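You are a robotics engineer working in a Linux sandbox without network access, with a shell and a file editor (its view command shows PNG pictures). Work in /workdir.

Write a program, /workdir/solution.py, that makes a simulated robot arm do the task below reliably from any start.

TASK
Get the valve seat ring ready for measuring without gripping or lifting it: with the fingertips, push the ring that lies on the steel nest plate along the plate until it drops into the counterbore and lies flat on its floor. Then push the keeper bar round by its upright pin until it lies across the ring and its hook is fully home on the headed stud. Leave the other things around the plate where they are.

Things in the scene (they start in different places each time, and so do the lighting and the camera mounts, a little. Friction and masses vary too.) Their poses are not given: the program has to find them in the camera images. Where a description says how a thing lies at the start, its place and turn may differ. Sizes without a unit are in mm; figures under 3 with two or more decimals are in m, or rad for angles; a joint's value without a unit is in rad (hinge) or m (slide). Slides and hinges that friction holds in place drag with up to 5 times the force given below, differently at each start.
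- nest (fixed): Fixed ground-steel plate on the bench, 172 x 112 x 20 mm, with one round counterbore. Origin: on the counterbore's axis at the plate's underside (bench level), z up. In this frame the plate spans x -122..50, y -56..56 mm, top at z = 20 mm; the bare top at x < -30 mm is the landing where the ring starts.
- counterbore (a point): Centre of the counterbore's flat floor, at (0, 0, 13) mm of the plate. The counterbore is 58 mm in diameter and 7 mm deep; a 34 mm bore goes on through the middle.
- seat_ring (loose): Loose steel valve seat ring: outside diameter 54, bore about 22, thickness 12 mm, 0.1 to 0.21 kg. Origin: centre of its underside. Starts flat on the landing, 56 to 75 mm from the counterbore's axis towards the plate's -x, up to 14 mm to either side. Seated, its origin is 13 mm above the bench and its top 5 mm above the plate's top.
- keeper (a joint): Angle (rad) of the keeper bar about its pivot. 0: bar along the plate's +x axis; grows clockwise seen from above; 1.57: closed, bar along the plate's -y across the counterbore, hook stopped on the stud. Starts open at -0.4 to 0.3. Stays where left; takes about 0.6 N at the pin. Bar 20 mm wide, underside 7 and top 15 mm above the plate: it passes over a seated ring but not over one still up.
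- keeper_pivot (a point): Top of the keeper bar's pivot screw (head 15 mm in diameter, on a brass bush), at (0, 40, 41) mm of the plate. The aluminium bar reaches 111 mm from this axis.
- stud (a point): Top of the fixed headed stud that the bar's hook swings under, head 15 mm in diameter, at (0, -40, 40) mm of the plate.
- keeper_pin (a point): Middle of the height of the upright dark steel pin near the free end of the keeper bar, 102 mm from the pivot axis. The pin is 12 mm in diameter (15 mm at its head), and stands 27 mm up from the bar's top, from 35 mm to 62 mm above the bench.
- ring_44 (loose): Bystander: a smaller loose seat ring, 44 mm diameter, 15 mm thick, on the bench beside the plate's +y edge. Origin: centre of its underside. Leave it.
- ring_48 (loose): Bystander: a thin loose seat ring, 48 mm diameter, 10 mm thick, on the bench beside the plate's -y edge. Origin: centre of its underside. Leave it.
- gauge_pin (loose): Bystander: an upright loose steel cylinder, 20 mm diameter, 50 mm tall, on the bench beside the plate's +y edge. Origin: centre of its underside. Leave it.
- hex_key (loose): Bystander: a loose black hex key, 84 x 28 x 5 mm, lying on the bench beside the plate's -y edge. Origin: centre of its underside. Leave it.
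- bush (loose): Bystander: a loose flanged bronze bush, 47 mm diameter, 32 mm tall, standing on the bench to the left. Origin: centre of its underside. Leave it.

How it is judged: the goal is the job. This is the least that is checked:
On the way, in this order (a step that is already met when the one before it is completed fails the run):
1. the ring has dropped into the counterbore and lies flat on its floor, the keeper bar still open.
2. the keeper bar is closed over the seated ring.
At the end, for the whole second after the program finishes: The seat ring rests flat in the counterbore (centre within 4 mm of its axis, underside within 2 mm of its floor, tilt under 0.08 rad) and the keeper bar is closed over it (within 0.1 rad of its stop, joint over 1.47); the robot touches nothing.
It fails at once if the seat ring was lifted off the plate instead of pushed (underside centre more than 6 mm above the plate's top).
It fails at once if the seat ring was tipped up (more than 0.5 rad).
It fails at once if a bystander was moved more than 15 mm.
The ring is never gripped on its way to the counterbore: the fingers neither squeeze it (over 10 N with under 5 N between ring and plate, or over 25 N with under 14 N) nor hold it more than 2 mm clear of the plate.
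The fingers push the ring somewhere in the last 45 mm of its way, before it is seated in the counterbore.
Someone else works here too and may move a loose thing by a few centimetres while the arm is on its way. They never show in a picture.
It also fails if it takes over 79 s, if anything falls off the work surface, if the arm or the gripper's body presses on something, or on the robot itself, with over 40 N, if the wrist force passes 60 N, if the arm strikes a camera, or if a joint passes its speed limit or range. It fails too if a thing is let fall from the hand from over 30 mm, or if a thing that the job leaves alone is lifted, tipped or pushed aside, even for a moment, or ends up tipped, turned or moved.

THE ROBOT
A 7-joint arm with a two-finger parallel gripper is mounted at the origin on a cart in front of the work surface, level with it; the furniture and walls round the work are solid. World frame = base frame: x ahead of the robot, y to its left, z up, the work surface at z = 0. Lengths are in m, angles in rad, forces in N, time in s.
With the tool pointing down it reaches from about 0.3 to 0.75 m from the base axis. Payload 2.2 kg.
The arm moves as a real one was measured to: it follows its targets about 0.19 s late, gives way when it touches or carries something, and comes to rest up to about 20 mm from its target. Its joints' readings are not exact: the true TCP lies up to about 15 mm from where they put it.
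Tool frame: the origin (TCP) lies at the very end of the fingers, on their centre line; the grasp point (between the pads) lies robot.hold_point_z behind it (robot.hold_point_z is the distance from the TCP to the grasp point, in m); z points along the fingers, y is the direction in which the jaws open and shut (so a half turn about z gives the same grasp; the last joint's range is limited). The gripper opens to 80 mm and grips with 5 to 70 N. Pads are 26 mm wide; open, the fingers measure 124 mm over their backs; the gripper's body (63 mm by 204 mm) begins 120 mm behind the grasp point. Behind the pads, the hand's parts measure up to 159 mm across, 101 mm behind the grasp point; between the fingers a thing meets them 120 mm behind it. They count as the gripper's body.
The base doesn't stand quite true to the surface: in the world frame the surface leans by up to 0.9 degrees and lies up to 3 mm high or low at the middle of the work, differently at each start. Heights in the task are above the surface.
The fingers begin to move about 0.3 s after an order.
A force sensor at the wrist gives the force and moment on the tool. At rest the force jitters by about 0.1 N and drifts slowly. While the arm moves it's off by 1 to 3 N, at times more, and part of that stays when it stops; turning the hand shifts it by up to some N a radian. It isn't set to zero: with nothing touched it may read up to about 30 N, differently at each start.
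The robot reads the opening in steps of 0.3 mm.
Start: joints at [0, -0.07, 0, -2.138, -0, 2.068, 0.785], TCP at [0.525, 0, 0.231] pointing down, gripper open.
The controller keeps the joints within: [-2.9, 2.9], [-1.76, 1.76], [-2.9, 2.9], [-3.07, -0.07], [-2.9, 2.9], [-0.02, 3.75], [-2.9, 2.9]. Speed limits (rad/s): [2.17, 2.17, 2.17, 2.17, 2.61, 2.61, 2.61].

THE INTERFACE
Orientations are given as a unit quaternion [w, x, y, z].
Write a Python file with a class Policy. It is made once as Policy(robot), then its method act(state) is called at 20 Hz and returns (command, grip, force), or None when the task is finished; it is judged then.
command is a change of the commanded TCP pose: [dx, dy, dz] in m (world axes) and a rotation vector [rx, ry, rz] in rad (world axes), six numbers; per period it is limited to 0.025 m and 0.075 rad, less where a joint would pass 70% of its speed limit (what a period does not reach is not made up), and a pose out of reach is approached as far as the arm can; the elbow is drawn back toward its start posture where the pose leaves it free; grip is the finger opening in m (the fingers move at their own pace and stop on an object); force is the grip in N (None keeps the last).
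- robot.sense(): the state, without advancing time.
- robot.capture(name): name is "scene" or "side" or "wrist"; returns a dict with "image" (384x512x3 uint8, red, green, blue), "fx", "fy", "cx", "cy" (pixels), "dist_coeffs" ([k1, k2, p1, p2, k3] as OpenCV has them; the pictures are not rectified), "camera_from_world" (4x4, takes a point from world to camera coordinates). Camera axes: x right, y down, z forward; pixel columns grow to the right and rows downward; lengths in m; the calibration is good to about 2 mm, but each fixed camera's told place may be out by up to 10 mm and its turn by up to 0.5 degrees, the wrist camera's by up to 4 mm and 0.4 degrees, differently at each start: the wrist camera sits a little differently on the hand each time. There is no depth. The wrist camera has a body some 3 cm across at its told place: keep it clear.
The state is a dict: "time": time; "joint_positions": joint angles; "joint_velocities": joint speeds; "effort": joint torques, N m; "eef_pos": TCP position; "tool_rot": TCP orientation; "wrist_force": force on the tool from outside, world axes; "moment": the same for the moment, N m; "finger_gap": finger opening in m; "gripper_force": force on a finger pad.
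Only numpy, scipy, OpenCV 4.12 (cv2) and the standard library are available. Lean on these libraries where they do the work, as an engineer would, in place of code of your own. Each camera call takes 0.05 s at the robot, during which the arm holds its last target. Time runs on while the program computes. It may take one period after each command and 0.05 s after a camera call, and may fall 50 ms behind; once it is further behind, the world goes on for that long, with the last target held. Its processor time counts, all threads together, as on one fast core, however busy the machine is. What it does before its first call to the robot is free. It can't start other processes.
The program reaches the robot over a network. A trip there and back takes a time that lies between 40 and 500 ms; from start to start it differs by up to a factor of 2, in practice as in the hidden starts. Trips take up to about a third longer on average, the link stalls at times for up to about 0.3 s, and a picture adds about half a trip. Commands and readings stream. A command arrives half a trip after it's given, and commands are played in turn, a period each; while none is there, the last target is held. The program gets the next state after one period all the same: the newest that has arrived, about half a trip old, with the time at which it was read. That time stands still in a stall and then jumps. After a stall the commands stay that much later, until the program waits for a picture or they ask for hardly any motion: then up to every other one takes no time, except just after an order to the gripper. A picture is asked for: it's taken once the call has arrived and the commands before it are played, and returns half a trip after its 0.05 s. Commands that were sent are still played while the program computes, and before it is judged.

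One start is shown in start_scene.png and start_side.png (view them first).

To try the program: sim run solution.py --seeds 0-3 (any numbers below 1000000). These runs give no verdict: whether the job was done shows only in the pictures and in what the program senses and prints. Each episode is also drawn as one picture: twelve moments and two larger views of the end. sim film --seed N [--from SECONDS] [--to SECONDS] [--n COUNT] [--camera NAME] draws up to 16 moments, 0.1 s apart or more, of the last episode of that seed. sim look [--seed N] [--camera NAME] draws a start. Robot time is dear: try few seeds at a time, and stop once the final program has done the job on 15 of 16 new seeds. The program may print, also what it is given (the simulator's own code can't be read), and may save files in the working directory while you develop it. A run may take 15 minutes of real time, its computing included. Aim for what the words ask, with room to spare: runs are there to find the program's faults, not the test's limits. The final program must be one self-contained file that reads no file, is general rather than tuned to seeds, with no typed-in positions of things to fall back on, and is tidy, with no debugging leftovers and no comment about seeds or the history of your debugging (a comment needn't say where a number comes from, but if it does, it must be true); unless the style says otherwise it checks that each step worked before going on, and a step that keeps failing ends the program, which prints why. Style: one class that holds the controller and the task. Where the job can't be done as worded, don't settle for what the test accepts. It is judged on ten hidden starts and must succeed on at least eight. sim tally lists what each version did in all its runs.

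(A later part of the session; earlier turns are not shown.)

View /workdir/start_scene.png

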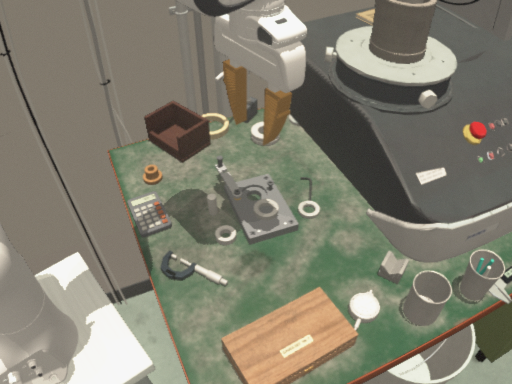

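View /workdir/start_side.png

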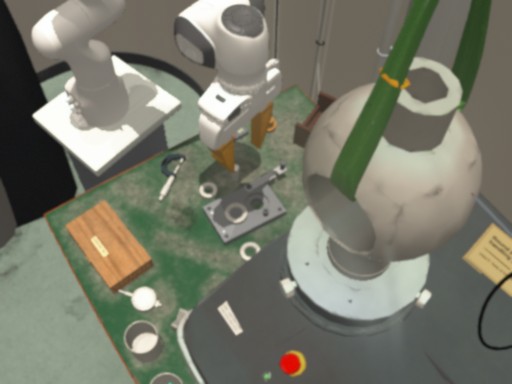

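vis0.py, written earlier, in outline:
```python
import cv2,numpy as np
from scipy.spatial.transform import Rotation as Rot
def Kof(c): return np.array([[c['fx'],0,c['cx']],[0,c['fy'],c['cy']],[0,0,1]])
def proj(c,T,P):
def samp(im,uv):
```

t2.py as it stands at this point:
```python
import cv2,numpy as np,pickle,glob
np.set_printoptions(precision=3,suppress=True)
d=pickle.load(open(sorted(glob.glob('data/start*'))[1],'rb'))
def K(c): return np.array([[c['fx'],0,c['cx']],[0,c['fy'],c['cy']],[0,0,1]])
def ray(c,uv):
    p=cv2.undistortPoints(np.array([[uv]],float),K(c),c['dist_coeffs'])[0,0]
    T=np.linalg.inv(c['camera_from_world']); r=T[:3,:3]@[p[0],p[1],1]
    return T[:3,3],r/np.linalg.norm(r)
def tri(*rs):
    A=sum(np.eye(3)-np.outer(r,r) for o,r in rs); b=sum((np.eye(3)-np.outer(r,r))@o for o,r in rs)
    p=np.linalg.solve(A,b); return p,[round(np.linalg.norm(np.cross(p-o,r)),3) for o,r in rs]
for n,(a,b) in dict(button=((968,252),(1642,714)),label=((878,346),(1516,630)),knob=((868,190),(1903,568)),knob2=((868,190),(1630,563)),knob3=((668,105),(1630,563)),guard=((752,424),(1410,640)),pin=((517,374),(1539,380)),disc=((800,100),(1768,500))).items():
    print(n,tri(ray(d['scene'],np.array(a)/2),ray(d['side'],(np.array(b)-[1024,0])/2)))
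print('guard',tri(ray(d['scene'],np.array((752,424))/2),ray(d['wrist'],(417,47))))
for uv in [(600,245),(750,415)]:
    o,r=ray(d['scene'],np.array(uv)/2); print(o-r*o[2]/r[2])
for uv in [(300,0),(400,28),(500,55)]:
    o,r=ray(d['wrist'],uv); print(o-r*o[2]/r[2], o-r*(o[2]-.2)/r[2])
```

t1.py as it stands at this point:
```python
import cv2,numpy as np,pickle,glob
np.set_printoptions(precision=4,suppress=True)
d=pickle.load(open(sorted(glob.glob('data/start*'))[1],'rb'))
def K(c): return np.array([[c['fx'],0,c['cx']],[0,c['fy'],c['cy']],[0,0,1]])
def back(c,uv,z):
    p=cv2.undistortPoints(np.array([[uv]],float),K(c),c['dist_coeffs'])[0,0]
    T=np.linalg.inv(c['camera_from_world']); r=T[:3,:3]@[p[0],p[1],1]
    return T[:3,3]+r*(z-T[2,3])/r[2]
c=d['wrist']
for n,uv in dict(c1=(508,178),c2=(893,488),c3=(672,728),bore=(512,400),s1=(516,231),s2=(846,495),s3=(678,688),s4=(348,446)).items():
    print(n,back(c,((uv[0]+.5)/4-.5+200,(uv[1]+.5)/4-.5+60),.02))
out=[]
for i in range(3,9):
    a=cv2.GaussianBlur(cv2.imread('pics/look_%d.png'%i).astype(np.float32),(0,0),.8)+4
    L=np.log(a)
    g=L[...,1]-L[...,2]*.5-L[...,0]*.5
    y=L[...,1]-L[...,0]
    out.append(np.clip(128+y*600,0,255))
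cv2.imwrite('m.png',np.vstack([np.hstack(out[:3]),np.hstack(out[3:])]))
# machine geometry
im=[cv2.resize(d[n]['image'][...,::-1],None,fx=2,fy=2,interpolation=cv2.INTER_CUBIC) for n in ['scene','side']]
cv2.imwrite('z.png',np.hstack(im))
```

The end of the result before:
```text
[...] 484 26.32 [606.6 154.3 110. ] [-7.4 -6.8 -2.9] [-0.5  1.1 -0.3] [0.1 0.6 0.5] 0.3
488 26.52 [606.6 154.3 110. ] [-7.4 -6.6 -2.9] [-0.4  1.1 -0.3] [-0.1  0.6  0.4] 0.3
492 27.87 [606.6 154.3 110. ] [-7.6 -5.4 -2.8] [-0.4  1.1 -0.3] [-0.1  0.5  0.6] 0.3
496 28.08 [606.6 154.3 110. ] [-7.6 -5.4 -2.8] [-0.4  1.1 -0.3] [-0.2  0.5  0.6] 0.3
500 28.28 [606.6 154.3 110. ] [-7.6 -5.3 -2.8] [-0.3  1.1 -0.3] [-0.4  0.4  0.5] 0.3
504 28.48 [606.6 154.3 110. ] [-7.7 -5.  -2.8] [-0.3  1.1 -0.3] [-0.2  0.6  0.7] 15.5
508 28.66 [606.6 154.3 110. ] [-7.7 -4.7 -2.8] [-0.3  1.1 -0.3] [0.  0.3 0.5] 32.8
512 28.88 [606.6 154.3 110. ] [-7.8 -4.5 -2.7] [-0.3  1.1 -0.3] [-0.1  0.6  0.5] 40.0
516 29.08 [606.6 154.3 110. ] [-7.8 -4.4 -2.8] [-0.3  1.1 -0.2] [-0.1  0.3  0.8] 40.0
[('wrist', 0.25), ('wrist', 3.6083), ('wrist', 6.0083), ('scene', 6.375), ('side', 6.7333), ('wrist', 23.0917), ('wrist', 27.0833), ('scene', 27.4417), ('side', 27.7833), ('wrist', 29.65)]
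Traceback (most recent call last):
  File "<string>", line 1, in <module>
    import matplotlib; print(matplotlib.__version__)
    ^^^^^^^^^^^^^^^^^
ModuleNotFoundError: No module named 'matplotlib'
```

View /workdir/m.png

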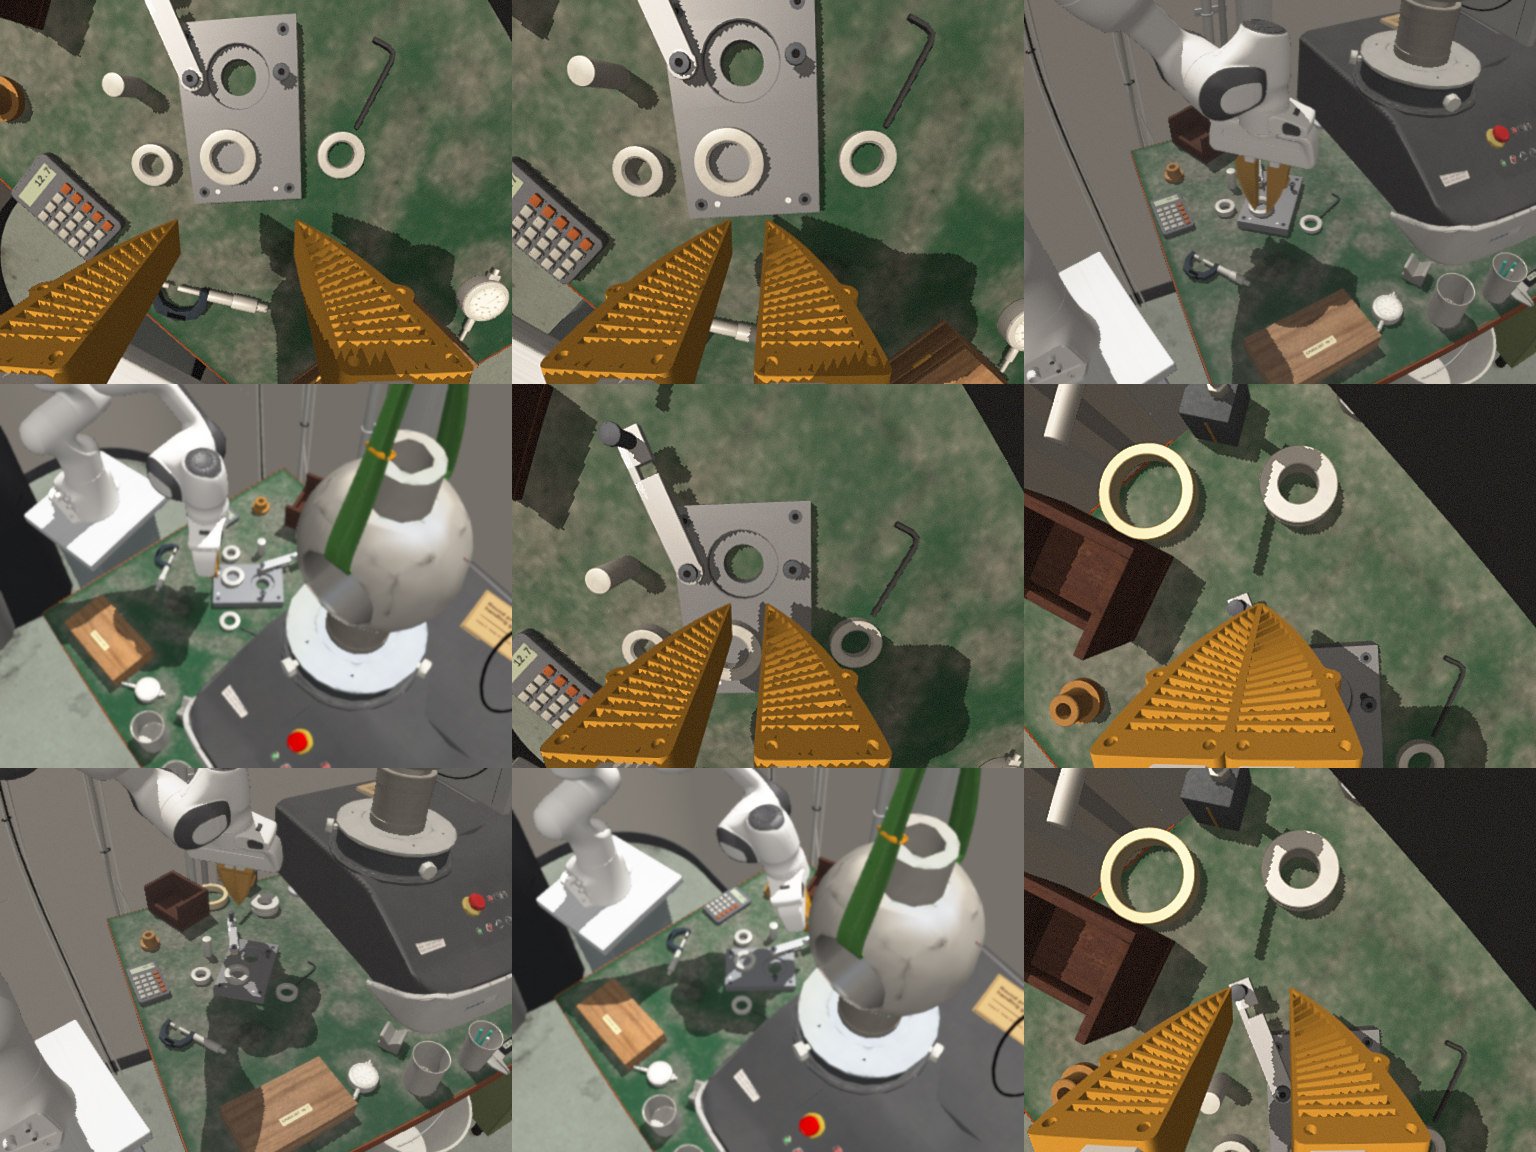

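```bash
cd /workdir; cat > t4.py <<'E'
import cv2,numpy as np,pickle,glob
log,pics=pickle.load(open(sorted(glob.glob('data/exp*'))[-1],'rb'))
Z=lambda a,f:cv2.resize(np.ascontiguousarray(a[...,::-1]),None,fx=f,fy=f,interpolation=cv2.INTER_CUBIC)
a=Z(pics[2][1]['image'][0:300,130:330],4)
b=Z(pics[1][1]['image'][0:300,130:330],4)
cv2.imwrite('z.png',np.hstack([a,b]))
E
python3 t4.py
```

View /workdir/z.png

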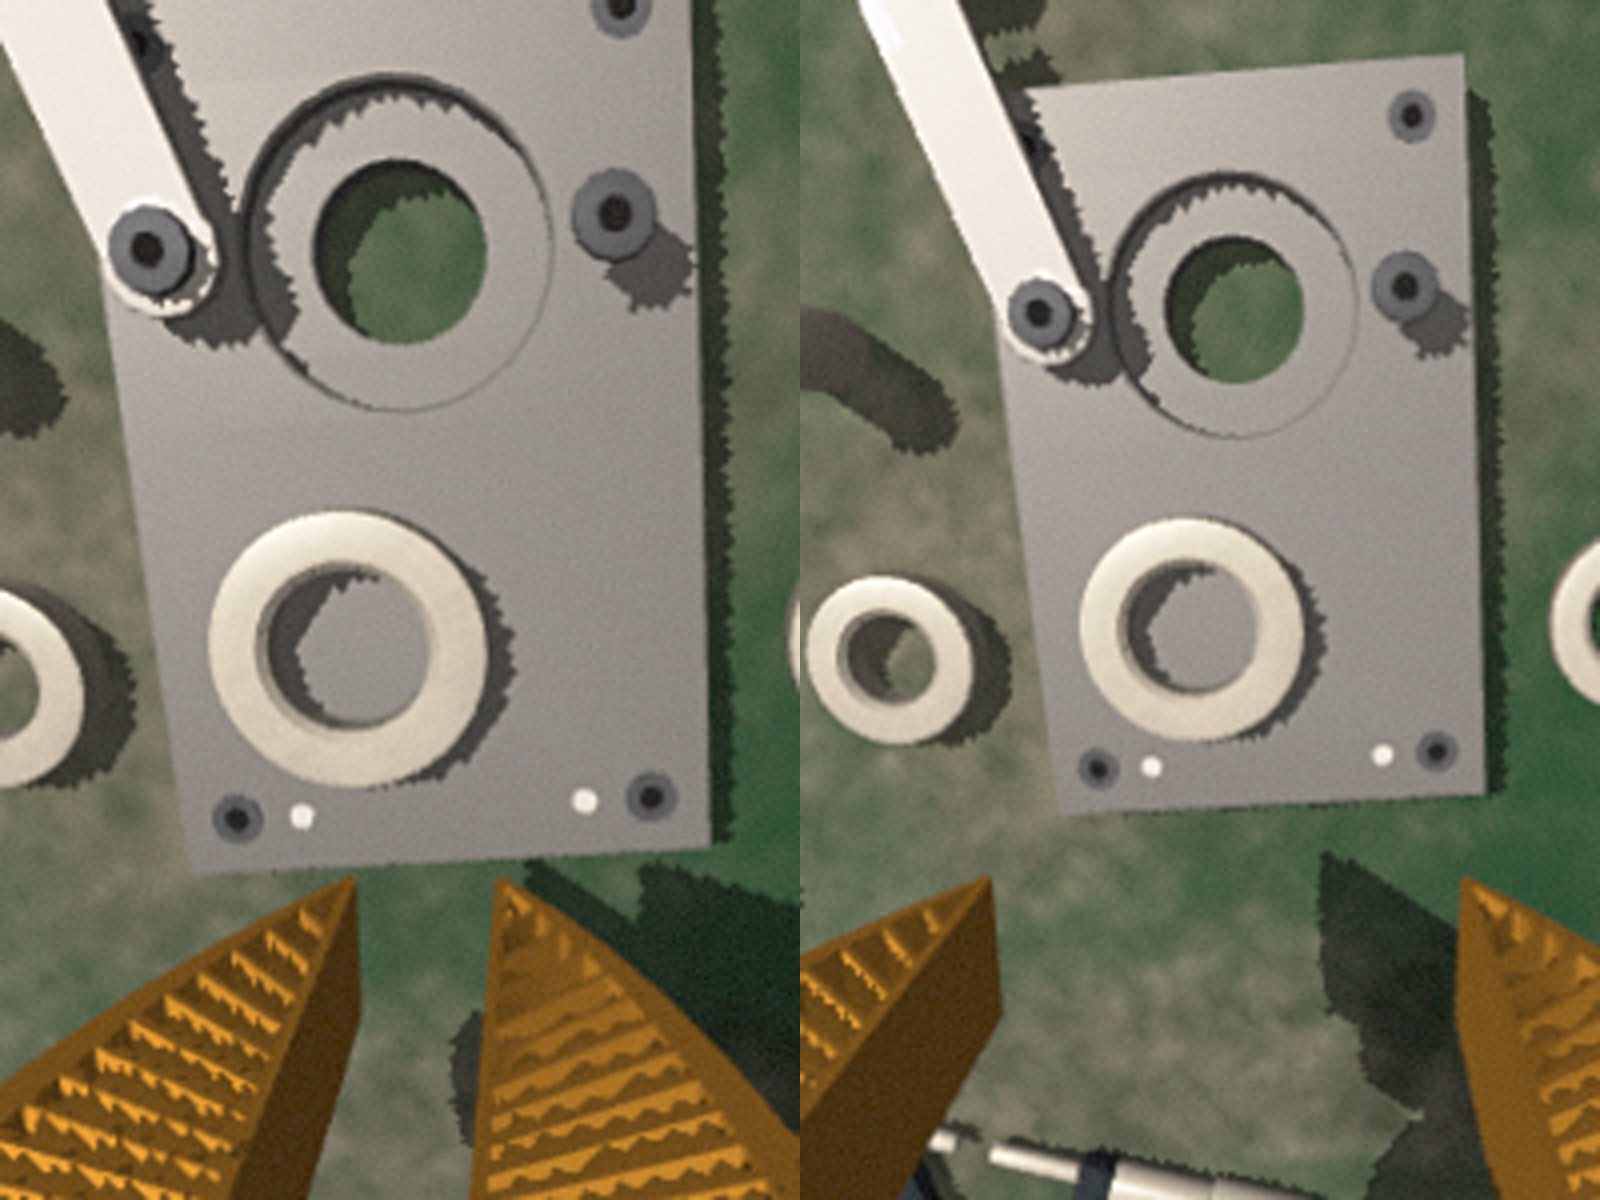

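```bash
cd /workdir; cat > t5.py <<'E'
import cv2,numpy as np,pickle,glob
from vis0 import *
np.set_printoptions(precision=2,suppress=True,linewidth=200)
log,pics=pickle.load(open(sorted(glob.glob('data/exp*'))[-1],'rb'))
c=pics[1][1]
px=np.array([(1027,90),(1463,54),(1484,793),(1059,815),(1406,287),(1038,314)],float); px=(px-[800,0]+.5)/4-.5+[130,0]
P=np.array([(50,56,20),(50,-56,20),(-122,-56,20),(-122,56,20),(0,-40,40),(0,40,41)])/1e3
ok,rv,tv=cv2.solvePnP(P,px,Kof(c),c['dist_coeffs'],flags=cv2.SOLVEPNP_SQPNP)
T=np.eye(4);T[:3,:3]=cv2.Rodrigues(rv)[0];T[:3,3]=tv[:,0]
print(proj(c,T,P)-px)
W=np.linalg.inv(c['camera_from_world'])@T; print(W[:3,3]*1e3,Rot.from_matrix(W[:3,:3]).as_euler('xyz',degrees=True))
def back(c,T,uv,z,ax=2):
    p=cv2.undistortPoints(np.array([[uv]],float),Kof(c),c['dist_coeffs'])[0,0]
    T=np.linalg.inv(T); r=T[:3,:3]@[p[0],p[1],1]
    return (T[:3,3]+r*(z-T[ax,3])/r[ax])*1e3
for uv in [(1411,116),(1436,751),(1098,768),(1152,767),(1382,755)]:
    print(back(c,T,(np.array(uv)-[800,0]+.5)/4-.5+[130,0],.02))
c5=pics[5][1]; T5=c5['camera_from_world']@W
out=[]
for cc,TT,z in [(c,T,.032),(c5,T5,.035)]:
    G=np.stack(np.meshgrid(np.arange(.13,-.13,-.00025),np.arange(.11,-.07,-.00025),indexing='ij'),-1);G=np.dstack([G,np.full(G.shape[:2],z)])
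    out.append(samp(cc['image'],proj(cc,TT,G))[...,::-1])
cv2.imwrite('z.png',np.hstack(out))
# fingers
for i in (0,1,2,5,6,9):
    n,c,st=pics[i]; q=st['tool_rot']; Wt=np.eye(4); Wt[:3,:3]=Rot.from_quat(np.r_[q[1:],q[0]]).as_matrix(); Wt[:3,3]=st['eef_pos']
    Ct=c['camera_from_world']@Wt; g=st['finger_gap']/2
    print(np.linalg.inv(Ct)[:3,3]*1e3,proj(c,Ct,[(.013,-g,0),(-.013,-g,0),(.013,g,0),(-.013,g,0)]).ravel())
    if i==1:
        for uv in [(989,876),(1002,1012),(1463,877),(1455,1020)]: print('  ',back(c,Ct,(np.array(uv)-[800,0]+.5)/4-.5+[130,0],0))
    if i==2:
        for uv in [(354,876),(360,1012),(499,877),(250,930),(140,1000),(0,1090),(600,945),(700,1035),(800,1130)]: print('  ',back(c,Ct,(np.array(uv)+.5)/4-.5+[130,0],0),back(c,Ct,(np.array(uv)+.5)/4-.5+[130,0],.0105,0))
print(c['image'][260,200],c['image'][260,290])
E
python3 t5.py
```

View /workdir/z.png

```text
[[-6.08  3.51]
 [ 3.42  0.99]
 [ 0.12  2.72]
 [ 0.52 -2.96]
 [-0.62 -1.74]
 [ 2.86 -2.55]]
[556.54  47.16  -3.87] [-7.36  3.46 36.43]
[ 38.93 -41.03  20.  ]
[-108.31  -44.01   20.  ]
[-112.41   44.86   20.  ]
[-112.19   30.07   20.  ]
[-109.27  -30.37   20.  ]
[  79.96   17.37 -184.32] [176.13 215.45 179.21 250.42 295.32 215.43 294.12 250.52]
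[  80.05   17.26 -184.34] [176.57 215.59 179.64 250.54 295.22 215.56 294.04 250.64]
   [ 10.82 -39.99   0.  ]
   [-14.61 -39.81   0.  ]
   [10.63 40.2   0.  ]
   [-16.08  39.65   0.  ]
[  79.95   17.38 -184.32] [217.62 215.49 219.23 250.56 253.5  215.48 253.82 250.59]
   [ 10.75 -11.83  -0.  ] [ 10.5  -11.94   0.67]
   [-14.59 -11.87   0.  ] [ 10.5   -4.1  -48.92]
   [10.57 12.65  0.  ] [10.5  12.64  0.18]
   [  0.88 -30.13   0.  ] [ 10.5  -24.35 -22.43]
   [-12.45 -50.46   0.  ] [ 10.5  -33.62 -45.77]
   [-30.59 -77.91   0.  ] [ 10.5  -42.49 -68.52]
   [-1.89 29.89  0.  ] [ 10.5   27.99 -27.9 ]
   [-19.13  47.79   0.  ] [ 10.5   38.7  -55.12]
   [-38.43  66.8    0.  ] [ 10.5   46.37 -76.18]
[  79.87   17.49 -184.31] [217.46 215.38 219.08 250.46 253.34 215.36 253.67 250.48]
[  79.9    17.54 -184.35] [234.98 215.37 235.97 250.46 235.49 215.37 236.46 250.46]
[  79.97   17.38 -184.35] [205.88 215.51 207.91 250.55 265.3  215.49 265.2  250.6 ]
[75 50 16] [150 102  33]
```

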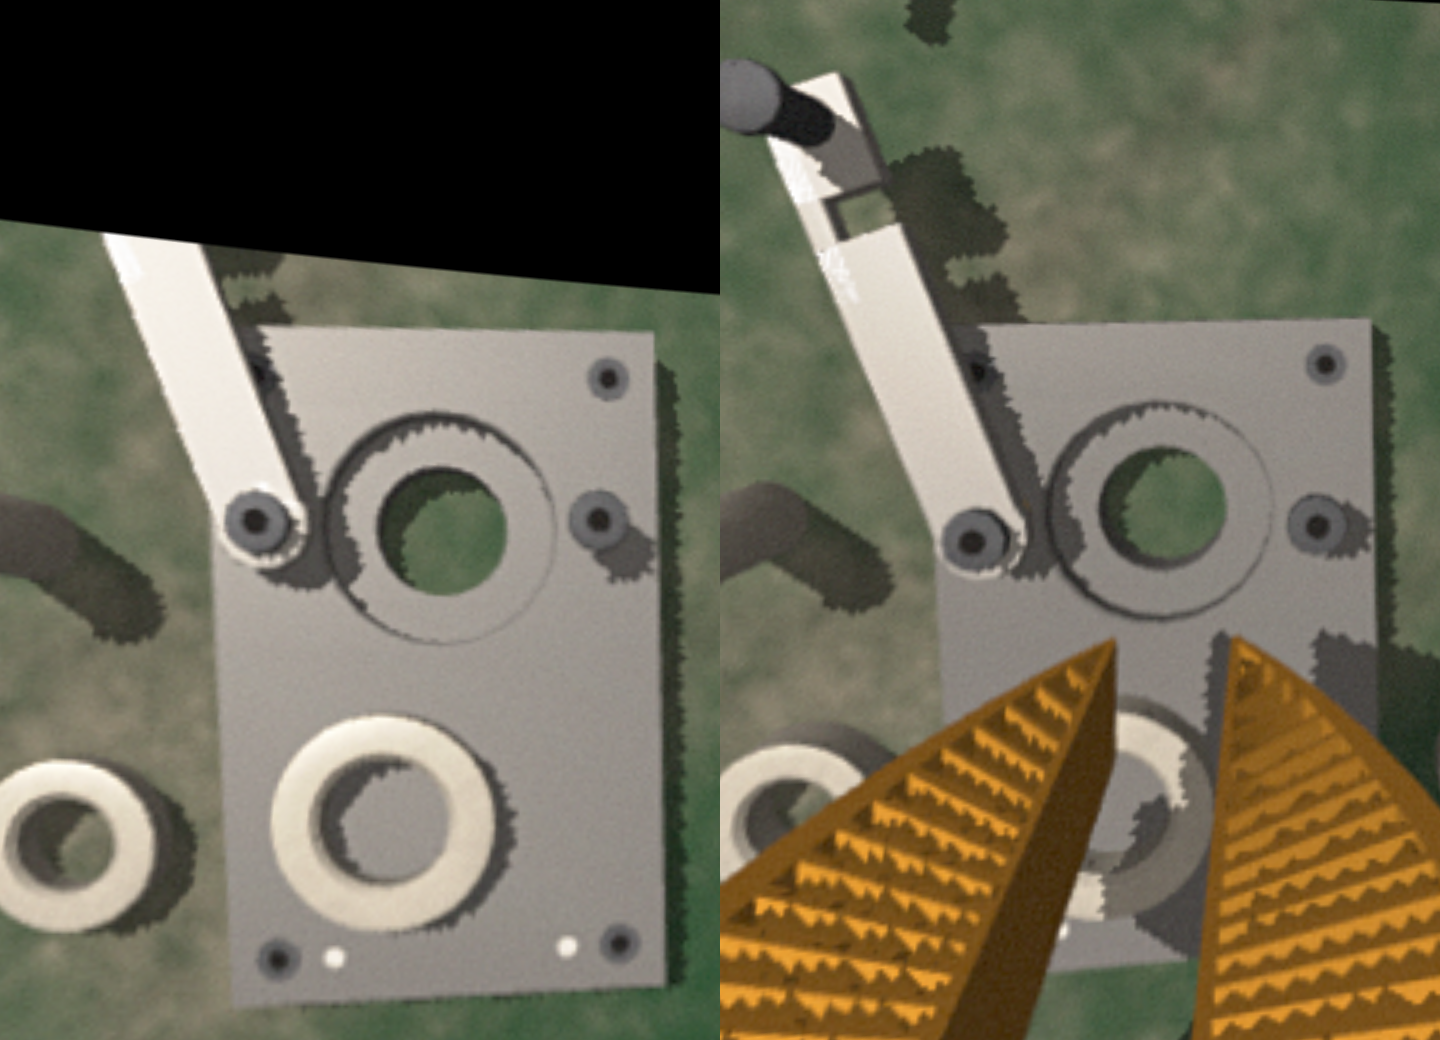

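```bash
cd /workdir; cat > solution.py <<'E'
"""Push the valve seat ring into its counterbore, then swing the keeper bar shut over it.

All seeing is done with the wrist camera. The fingertips fix the camera on the hand and every
picture fixes the plate against the camera, so errors in the joint readings drop out.
Lengths are in m and, unless named otherwise, in the plate's frame.
"""
from collections import deque
from types import SimpleNamespace

import cv2
import numpy as np
from scipy.optimize import least_squares
from scipy.spatial.transform import Rotation

PERIOD = 0.05
X, Y, Z = np.eye(3)

# The parts.
PLATE_LOW, PLATE_HIGH, PLATE_TOP = np.array([-0.122, -0.056]), np.array([0.050, 0.056]), 0.020
FLOOR, COUNTERBORE_RADIUS, BORE_RADIUS = 0.013, 0.029, 0.017
RING_RADIUS, RING_THICKNESS = 0.027, 0.012
PIVOT, STUD = np.array([0.0, 0.040, 0.041]), np.array([0.0, -0.040, 0.040])
SOCKETS = np.array([PIVOT, STUD] + [[x, y, PLATE_TOP] for x in (-0.112, 0.040) for y in (-0.046, 0.046)])
BAR_HALF_WIDTH, BAR_TOP, BAR_LENGTH = 0.010, 0.035, 0.111
PIN_ARM, PIN_HEAD_RADIUS, PIN_TOP = 0.102, 0.0075, 0.062
CLOSED = np.pi / 2
PAD_HALF_WIDTH, FULL_GAP = 0.013, 0.080

# How the hand works on them.
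TRAVEL_HEIGHT = 0.085
RING_GAP, RING_PUSH_HEIGHT, RING_STANDOFF = 0.026, PLATE_TOP + 0.0035, 0.009
PIN_GAP, PIN_PUSH_HEIGHT = 0.040, 0.050
PIN_LEAN = np.radians(20)  # leaning the hand in keeps it and its camera clear of what stands behind the plate
TRIES = 4


class Policy:
    """The task is a generator that yields one pose change per control period."""

    def __init__(self, robot):
        self.robot = robot
        self.state = None
        self.gap = FULL_GAP
        self.mount = np.eye(4)  # correction to the wrist camera's told pose
        self.plate = None       # world_from_plate, in the world as the joint readings have it
        self.task = self.run()

    def act(self, state):
        self.state = state
        step = next(self.task, None)
        return None if step is None else (step, self.gap, None)

    # ---------------------------------------------------------------- seeing

    def picture(self):
        """A wrist picture as log brightness and as tint, which shadows hardly change."""
        shot = self.robot.capture("wrist")
        self.state = self.robot.sense()
        return self.prepare(shot)

    def prepare(self, shot):
        rgb = shot["image"].astype(np.float32)
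        logs = np.log(cv2.GaussianBlur(rgb, (0, 0), 0.7) + 4)
        light, tint = logs.mean(axis=2), logs[..., 1] - logs[..., 2]
        fingers = (logs[..., 0] - logs[..., 2] > 0.75).astype(np.uint8)
        hidden = cv2.dilate(fingers, np.ones((5, 5), np.uint8)) > 0
        light[hidden] = tint[hidden] = np.nan
        return SimpleNamespace(shot=shot, rgb=rgb, light=light, tint=tint, fingers=fingers,
                               camera=self.mount @ shot["camera_from_world"])

    @staticmethod
    def project(view, points, frame):
        """Pixels of points given in a frame (world_from_frame)."""
        shot, to_camera = view.shot, view.camera @ frame
        points = points @ to_camera[:3, :3].T + to_camera[:3, 3]
        x, y = points[..., 0] / points[..., 2], points[..., 1] / points[..., 2]
        k1, k2, p1, p2, k3 = shot["dist_coeffs"]
        r2 = x * x + y * y
        radial = 1 + r2 * (k1 + r2 * (k2 + r2 * k3))
        return np.stack([shot["cx"] + shot["fx"] * (x * radial + 2 * p1 * x * y + p2 * (r2 + 2 * x * x)),
                         shot["cy"] + shot["fy"] * (y * radial + 2 * p2 * x * y + p1 * (r2 + 2 * y * y))], -1)

    def sample(self, view, channel, points, frame=None):
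        """A channel's values at a 2-D array of points; NaN where they can't be seen."""
        pixels = self.project(view, points, self.plate if frame is None else frame)
        return cv2.remap(channel, pixels.astype(np.float32), None, cv2.INTER_LINEAR, borderValue=np.nan)

    @staticmethod
    def grid(xs, ys, z):
        return np.stack(np.broadcast_arrays(xs[:, None], ys[None, :], z), -1)

    @staticmethod
    def transform(rotation, position):
        matrix = np.eye(4)
        matrix[:3, :3], matrix[:3, 3] = rotation.as_matrix(), position
        return matrix

    @staticmethod
    def heading(angle):
        return np.stack([np.cos(angle), np.sin(angle), np.zeros_like(angle)], -1)

    def edges(self, view, channel, points, normals, reach, least):
        """Slide each point along its normal to the channel's steepest rise; also say which have one."""
        steps = np.arange(-reach, reach + 1e-6, 0.00025)
        values = self.sample(view, channel, points[:, None] + steps[:, None] * normals[:, None])
        rise = np.nan_to_num(values[:, 6:] - values[:, :-6])
        best = rise.argmax(axis=1)
        found = (rise.max(axis=1) > least) & (best > 0) & (best < rise.shape[1] - 1)
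        found &= np.isfinite(values).all(axis=1)
        return points + steps[best + 3, None] * normals, found

    def calibrate_camera(self, view):
        """Shift the camera's told pose so that the fingertips' front corners fall where they are seen."""
        hand = self.transform(self.tool_rotation(), self.state["eef_pos"])
        corners = np.array([[PAD_HALF_WIDTH, side * FULL_GAP / 2, 0] for side in (-1, 1)])
        solid = cv2.morphologyEx(view.fingers, cv2.MORPH_OPEN, np.ones((2, 2), np.uint8))
        _, labels = cv2.connectedComponents(solid)
        inside = self.project(view, corners * [1, 1.3, 1] - 0.04 * Z, hand).astype(int)
        seen = []
        for (u, v), (a, b) in zip(self.project(view, corners, hand), inside):
            rows, columns = np.nonzero((labels == labels[b, a]) & (solid > 0))
            near = np.hypot(columns - u, rows - v) < 20
            if not near.any():
                return False
            top = near & (rows == rows[near].min())
            seen.append([columns[top].mean(), rows[top].mean()])
        orange = view.rgb[..., 0] - view.rgb[..., 2]
        seen = cv2.cornerSubPix(orange, np.float32(seen), (5, 5), (1, 1), (cv2.TERM_CRITERIA_COUNT, 20, 0))

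        def misfit(shift):
            self.mount[:3, 3] = shift
            view.camera = self.mount @ view.shot["camera_from_world"]
            return np.r_[(self.project(view, corners, hand) - seen).ravel() / 0.4, shift / 0.0025]

        shift = least_squares(misfit, np.zeros(3), x_scale=0.001).x
        misfit(shift)
        return np.linalg.norm(shift) < 0.010

    def search_plate(self, view):
        """Match a grey rectangle with a hole in it against a top view of the bench, at every turn."""
        cell, half = 0.004, 32
        xs, ys = np.arange(0.25, 0.80, cell), np.arange(-0.40, 0.40, cell)
        tint = self.sample(view, view.tint, self.grid(xs, ys, PLATE_TOP), np.eye(4))
        grey = np.nan_to_num(np.clip((0.18 - tint) / 0.08, 0, 1), nan=0.3)
        span = np.arange(-half, half + 1) * cell
        middle = np.r_[(PLATE_LOW + PLATE_HIGH) / 2, 0]
        matches = []
        for yaw in np.radians(np.arange(0, 360, 4)):
            turn = Rotation.from_rotvec(yaw * Z)
            local = (self.grid(span, span, 0) @ turn.as_matrix() + middle)[..., :2]
            beyond = np.maximum(PLATE_LOW - local, local - PLATE_HIGH).max(axis=2)
            hole = np.linalg.norm(local, axis=2) < BORE_RADIUS
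            face, surround = (beyond < 0) & ~hole, (beyond > 0) & (beyond < 0.012)
            template = face / face.sum() - 0.6 * surround / surround.sum() - 0.4 * hole / hole.sum()
            _, score, _, (j, i) = cv2.minMaxLoc(cv2.matchTemplate(grey, np.float32(template), cv2.TM_CCORR))
            matches.append((score, self.transform(turn, [xs[i + half], ys[j + half], 0] - turn.apply(middle))))
        score, self.plate = max(matches, key=lambda match: match[0])
        return score > 0.45

    def plate_outline(self, view):
        """Points on the plate's silhouette as the camera sees it, with their outward normals."""
        eye = np.linalg.inv(view.camera @ self.plate)[:3, 3]
        points, normals = [], []
        for axis in (0, 1):
            for sign, bound in ((-1, PLATE_LOW), (1, PLATE_HIGH)):
                height = 0 if sign * (eye[axis] - bound[axis]) > 0 else PLATE_TOP
                for along in np.arange(PLATE_LOW[1 - axis] + 0.006, PLATE_HIGH[1 - axis] - 0.004, 0.004):
                    points.append([along, bound[1], height] if axis else [bound[0], along, height])
                    normals.append(sign * np.eye(3)[axis])
        return np.array(points), np.array(normals)

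    def find_sockets(self, view):
        """The dark sockets of the screws: the ones that show, and their pixels."""
        cell = 0.00025
        span = np.arange(-32, 33) * cell
        radius = np.linalg.norm(self.grid(span[12:-12], span[12:-12], 0), axis=2)
        core, head = radius < 0.0023, (radius > 0.0033) & (radius < 0.005)
        template = np.float32(head / head.sum() - core / core.sum())
        known, seen = [], []
        for socket in SOCKETS:
            patch = self.sample(view, view.light, socket + self.grid(span, span, 0))
            if np.isfinite(patch).all():
                _, depth, _, (j, i) = cv2.minMaxLoc(cv2.matchTemplate(patch, template, cv2.TM_CCORR))
                if depth > 0.25 and 0 < i < 24 and 0 < j < 24:
                    known.append(socket)
                    seen.append(socket + [(i - 12) * cell, (j - 12) * cell, 0])
        return np.reshape(known, (-1, 3)), self.project(view, np.reshape(seen, (-1, 3)), self.plate)

    def fit_plate(self, view):
        """Refine the plate's pose on its outline and screws; keep the old one if the picture disagrees."""
        before = self.plate
        spread = np.array([0.012, 0.012, 0.05, 0.008, 0.008, 0.008])
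        change = np.zeros(7)

        def moved(p):
            return before @ self.transform(Rotation.from_rotvec(p[:3] * spread[:3]), p[3:6] * spread[3:])

        for reach in (0.010, 0.004, 0.003):
            points, normals = self.plate_outline(view)
            hits, found = self.edges(view, view.tint, points, normals, reach, 0.05)
            points, normals, hits = points[found], normals[found], hits[found]
            edge_pixels = self.project(view, hits, self.plate)
            across = self.project(view, hits + 0.001 * normals, self.plate) - edge_pixels
            across /= np.linalg.norm(across, axis=1, keepdims=True)
            sockets, socket_pixels = self.find_sockets(view)
            if reach > 0.005:
                sockets, socket_pixels = sockets[:0], socket_pixels[:0]

            def misfit(p):
                # The last parameter is the blur's outward shift of the whole outline, in pixels.
                pose = moved(p)
                outline = ((self.project(view, points, pose) - edge_pixels) * across).sum(axis=1) + 0.4 * p[6]
                screws = (self.project(view, sockets, pose) - socket_pixels).ravel()
                return np.r_[outline, screws / 0.3, p]

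            fit = least_squares(misfit, change, loss="soft_l1", max_nfev=15)
            change, self.plate = fit.x, moved(fit.x)
        agreeing = np.count_nonzero(np.abs(fit.fun[:len(points)]) < 1.2)
        self.dbg = (agreeing, len(points), len(sockets), np.round(change[6], 2), np.round(fit.fun[len(points):-7] * .3, 1))
        if agreeing < 20 or len(sockets) < 2:
            self.plate = before
            return False
        return True

    def edge_strength(self, view, points, normals, tint_weight):
        """How clearly the picture darkens along the normals at the points, from -1 to 1."""
        def drop(channel):
            return (self.sample(view, channel, points - 0.001 * normals)
                    - self.sample(view, channel, points + 0.001 * normals))
        return np.nan_to_num(np.tanh(drop(view.light) / 0.2 + tint_weight * drop(view.tint)))

    def find_ring(self, view):
        """The centre of the ring's top face, or None."""
        normals = self.heading(np.linspace(0, 2 * np.pi, 40, endpoint=False))
        centres = self.grid(np.arange(-0.120, 0.020, 0.0015), np.arange(-0.054, 0.054, 0.0015), 0).reshape(-1, 3)
        seated = np.linalg.norm(centres, axis=1) < 0.005
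        centres[:, 2] = np.where(seated, FLOOR, PLATE_TOP) + RING_THICKNESS
        scores = self.edge_strength(view, centres[:, None] + RING_RADIUS * normals, normals, 15).mean(axis=1)
        centre = centres[scores.argmax()]
        self.dbg2 = [round(float(scores.max()), 2)]
        if scores.max() < 0.4:
            return None
        normals = self.heading(np.linspace(0, 2 * np.pi, 90, endpoint=False))
        hits, found = self.edges(view, -view.light, centre + RING_RADIUS * normals, normals, 0.003, 0.05)
        pixels = self.project(view, hits[found], self.plate)
        across = self.project(view, (hits + 0.001 * normals)[found], self.plate) - pixels
        across /= np.linalg.norm(across, axis=1, keepdims=True)

        def misfit(p):
            rim = centre + p / 1000 + RING_RADIUS * normals[found]
            return ((self.project(view, rim, self.plate) - pixels) * across).sum(axis=1)

        fit = least_squares(misfit, np.zeros(3), loss="cauchy", f_scale=0.3, max_nfev=20)
        self.dbg2 += [int(found.sum()), int((abs(fit.fun) < .5).sum()), np.round((centre + fit.x / 1000) * 1e3, 1)]
        free = centre + fit.x / 1000
        eye = np.linalg.inv(view.camera @ self.plate)[:3, 3]
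        return eye + (free - eye) * (centre[2] - eye[2]) / (free[2] - eye[2])

    def find_keeper(self, view):
        """The keeper's angle, from the long edges of the bar and the head of its pin, or None."""
        angles = np.arange(-0.6, 1.7, 0.005)
        along, side = self.heading(-angles)[:, None], self.heading(np.pi / 2 - angles)[:, None]
        base = np.r_[PIVOT[:2], BAR_TOP] + np.linspace(0.015, BAR_LENGTH - 0.003, 32)[:, None] * along
        scores = 0
        for normals in (side, -side):
            strength = self.edge_strength(view, base + BAR_HALF_WIDTH * normals, normals, -6)
            scores = scores + strength.mean(axis=1) / 2
        self.dbg3 = round(float(scores.max()), 2), round(float(scores[abs(angles - angles[scores.argmax()]) > .1].max()), 2)
        return angles[scores.argmax()] if scores.max() > 0.3 else None

    def tool_rotation(self):
        return Rotation.from_quat(self.state["tool_rot"], scalar_first=True)

    def run(self):
        yield None
E
cat > t6.py <<'E'
import pickle,glob,time,cv2,numpy as np
from solution import *
np.set_printoptions(precision=1,suppress=True,linewidth=200)
def show(P,v):
    t=time.time(); ok=P.fit_plate(v); t1=time.time(); r=P.find_ring(v); t2=time.time(); k=P.find_keeper(v)
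    print(ok,P.plate[:3,3]*1e3,Rotation.from_matrix(P.plate[:3,:3]).as_euler('xyz',degrees=True),P.dbg,'| ring',None if r is None else r*1e3,P.dbg2,'| k',k and round(k,3),P.dbg3,'t %.3f %.3f %.3f'%(t1-t,t2-t1,time.time()-t2))
d=pickle.load(open(sorted(glob.glob('data/start*'))[1],'rb'))
for i in [1,3,4,5,6,7,8]:
    c=dict(d['wrist']); c['image']=cv2.imread('pics/look_%d.png'%i)[...,::-1]
    P=Policy(None); P.state=d['st']; v=P.prepare(c); print(P.calibrate_camera(v),P.mount[:3,3]*1e3,P.search_plate(v)); show(P,v)
log,pics=pickle.load(open(sorted(glob.glob('data/exp*'))[-1],'rb'))
P=Policy(None)
for i,(n,c,st) in enumerate(pics):
    if n!='wrist': continue
    P.state=st; v=P.prepare(c)
    if i==0: P.calibrate_camera(v),P.search_plate(v)
    if i==1: Q=Policy(None);Q.state=st;Q.calibrate_camera(Q.prepare(c));print(P.mount[:3,3]*1e3,Q.mount[:3,3]*1e3)
    show(P,v)
E
python3 t6.py
```

```text
True [ 0.6  1.6 -2.6] True
True [ 535.2 -111.1   -7. ] [-0.1  0.4 54. ] (np.int64(87), 87, 6, np.float64(3.87), array([ 1. , -0.7, -0.2,  0.8,  0.2, -0.7, -0.4,  0.2,  0.2, -0.6, -0.6,  1. ])) | ring [-79.9 -14.7  32. ] [0.68, 81, 77, array([-73.8, -14.3,  44. ])] | k -0.375 (0.68, 0.29) t 0.032 0.085 0.005
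True [0.3 1.9 0.1] True
True [555.4  49.2  -2.2] [-0.8 -0.  37.7] (np.int64(114), 114, 5, np.float64(1.91), array([ 0.1, -0. , -0.2,  0.3,  1.4, -0.2, -0.1,  1.3,  0.1, -1.6])) | ring [-74.   14.4  32. ] [0.9, 90, 87, array([-72.6,  12.5,  38.7])] | k -0.33 (0.94, 0.2) t 0.031 0.052 0.005
True [-0.6 -0.3 -2.3] True
True [577.7  14.5  -0.3] [-1.7 -0.4 42.1] (np.int64(128), 128, 4, np.float64(1.62), array([ 0.2, -0.2, -0.1,  0.1,  0. ,  1.3,  0.1, -2.1])) | ring [-58.8  -9.4  32. ] [0.86, 90, 87, array([-58.1, -10. ,  36.7])] | k 0.075 (0.88, 0.24) t 0.030 0.048 0.005
True [-0.7 -1.8  1.1] True
True [539.5 -68.8   0.8] [-0.   0.7 37.4] (np.int64(98), 98, 4, np.float64(2.44), array([ 0.7, -0.1, -0.2,  0.6,  0.8, -0.1,  0.3, -1.1])) | ring [-77.9   3.2  32. ] [0.8, 77, 74, array([-75.5,   3.1,  37.9])] | k -0.165 (0.91, 0.11) t 0.031 0.046 0.005
True [ 0.4 -3.8 -0.4] True
True [540.3  31.9  -1.8] [-0.8  0.1 44.9] (np.int64(120), 120, 5, np.float64(1.49), array([ 0.2, -0.2, -0.2,  0.3,  1.5, -0.1, -0.2,  1.4,  0.1, -1.6])) | ring [-74.8  -7.   32. ] [0.64, 90, 80, array([-74.1,  -7.7,  35.6])] | k 0.215 (0.84, 0.17) t 0.029 0.049 0.004
True [ 0.5  0.4 -3.4] True
True [534.8  87.1   1.9] [-0.1  0.2 48.3] (np.int64(118), 118, 5, np.float64(1.18), array([ 0.2,  0.3,  0. ,  0.5,  1.3,  0. , -0.3,  1.4, -0.4, -1.6])) | ring [-56.4   3.1  32. ] [0.92, 89, 83, array([-56.1,   2. ,  35.4])] | k -0.295 (0.89, 0.2) t 0.028 0.047 0.004
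True [-1.5 -0.1 -2.2] True
True [538.9  63.8   0. ] [-0.7 -0.4 42.8] (np.int64(122), 123, 5, np.float64(1.29), array([ 0.2, -0.1, -0.1,  0.4,  1.2, -0.2, -0.3,  0.8, -0.3, -2. ])) | ring [-74.7  -3.1  32. ] [0.81, 83, 76, array([-73.7,  -4.7,  37.5])] | k 0.035 (0.9, 0.18) t 0.029 0.048 0.004
True [555.5  49.2  -2.1] [-1.  -0.1 37.7] (np.int64(120), 120, 5, np.float64(1.88), array([ 0.2, -0. , -0.1,  0.3,  1.6, -0.2, -0.1,  1.2,  0.1, -1.7])) | ring [-74.   14.4  32. ] [0.91, 90, 89, array([-72.5,  12.4,  39.3])] | k -0.325 (0.95, 0.19) t 0.028 0.050 0.004
[0.3 1.9 0.3] [-0.   1.8  1.3]
True [555.8  53.   -3.9] [-0.9 -0.4 37.9] (np.int64(102), 102, 5, np.float64(4.19), array([ 1.1,  0.1, -0.7,  0.1,  1.5, -0.1, -0.6,  0.1,  1.4, -1.2])) | ring [-74.8  15.   32. ] [0.92, 90, 87, array([-73.7,  14. ,  38.4])] | k -0.355 (0.6, 0.18) t 0.031 0.051 0.004
True [555.6  55.   -0.8] [-1.2 -0.7 38. ] (np.int64(93), 93, 4, np.float64(3.75), array([ 0.4,  0.1, -0.6,  0.1,  2. ,  0.7, -1. ,  0.8])) | ring [-74.5  14.8  32. ] [0.95, 90, 85, array([-73.9,  14.2,  35. ])] | k -0.335 (0.33, 0.2) t 0.029 0.049 0.004
True [554.   53.   -6.1] [-1.1  0.1 37.9] (np.int64(73), 74, 4, np.float64(6.7), array([ 1.8,  0.1, -1.7,  0.2,  1. , -0.4, -0.7, -0.3])) | ring [ 2.1 -1.4 25. ] [0.73, 86, 55, array([ 2.6, -1.8, 27.5])] | k -0.345 (0.94, 0.24) t 0.032 0.054 0.004
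True [555.3  52.   -5.3] [-0.4 -0.2 37.7] (np.int64(37), 37, 2, np.float64(3.69), array([-0.6,  0.1,  1.4, -0.5])) | ring None [0.16] | k None (0.1, 0.09) t 0.027 0.043 0.004
False [555.3  52.   -5.3] [-0.4 -0.2 37.7] (np.int64(29), 30, 0, np.float64(0.24), array([], dtype=float64)) | ring None [0.15] | k -0.35 (0.81, 0.24) t 0.022 0.042 0.004
```

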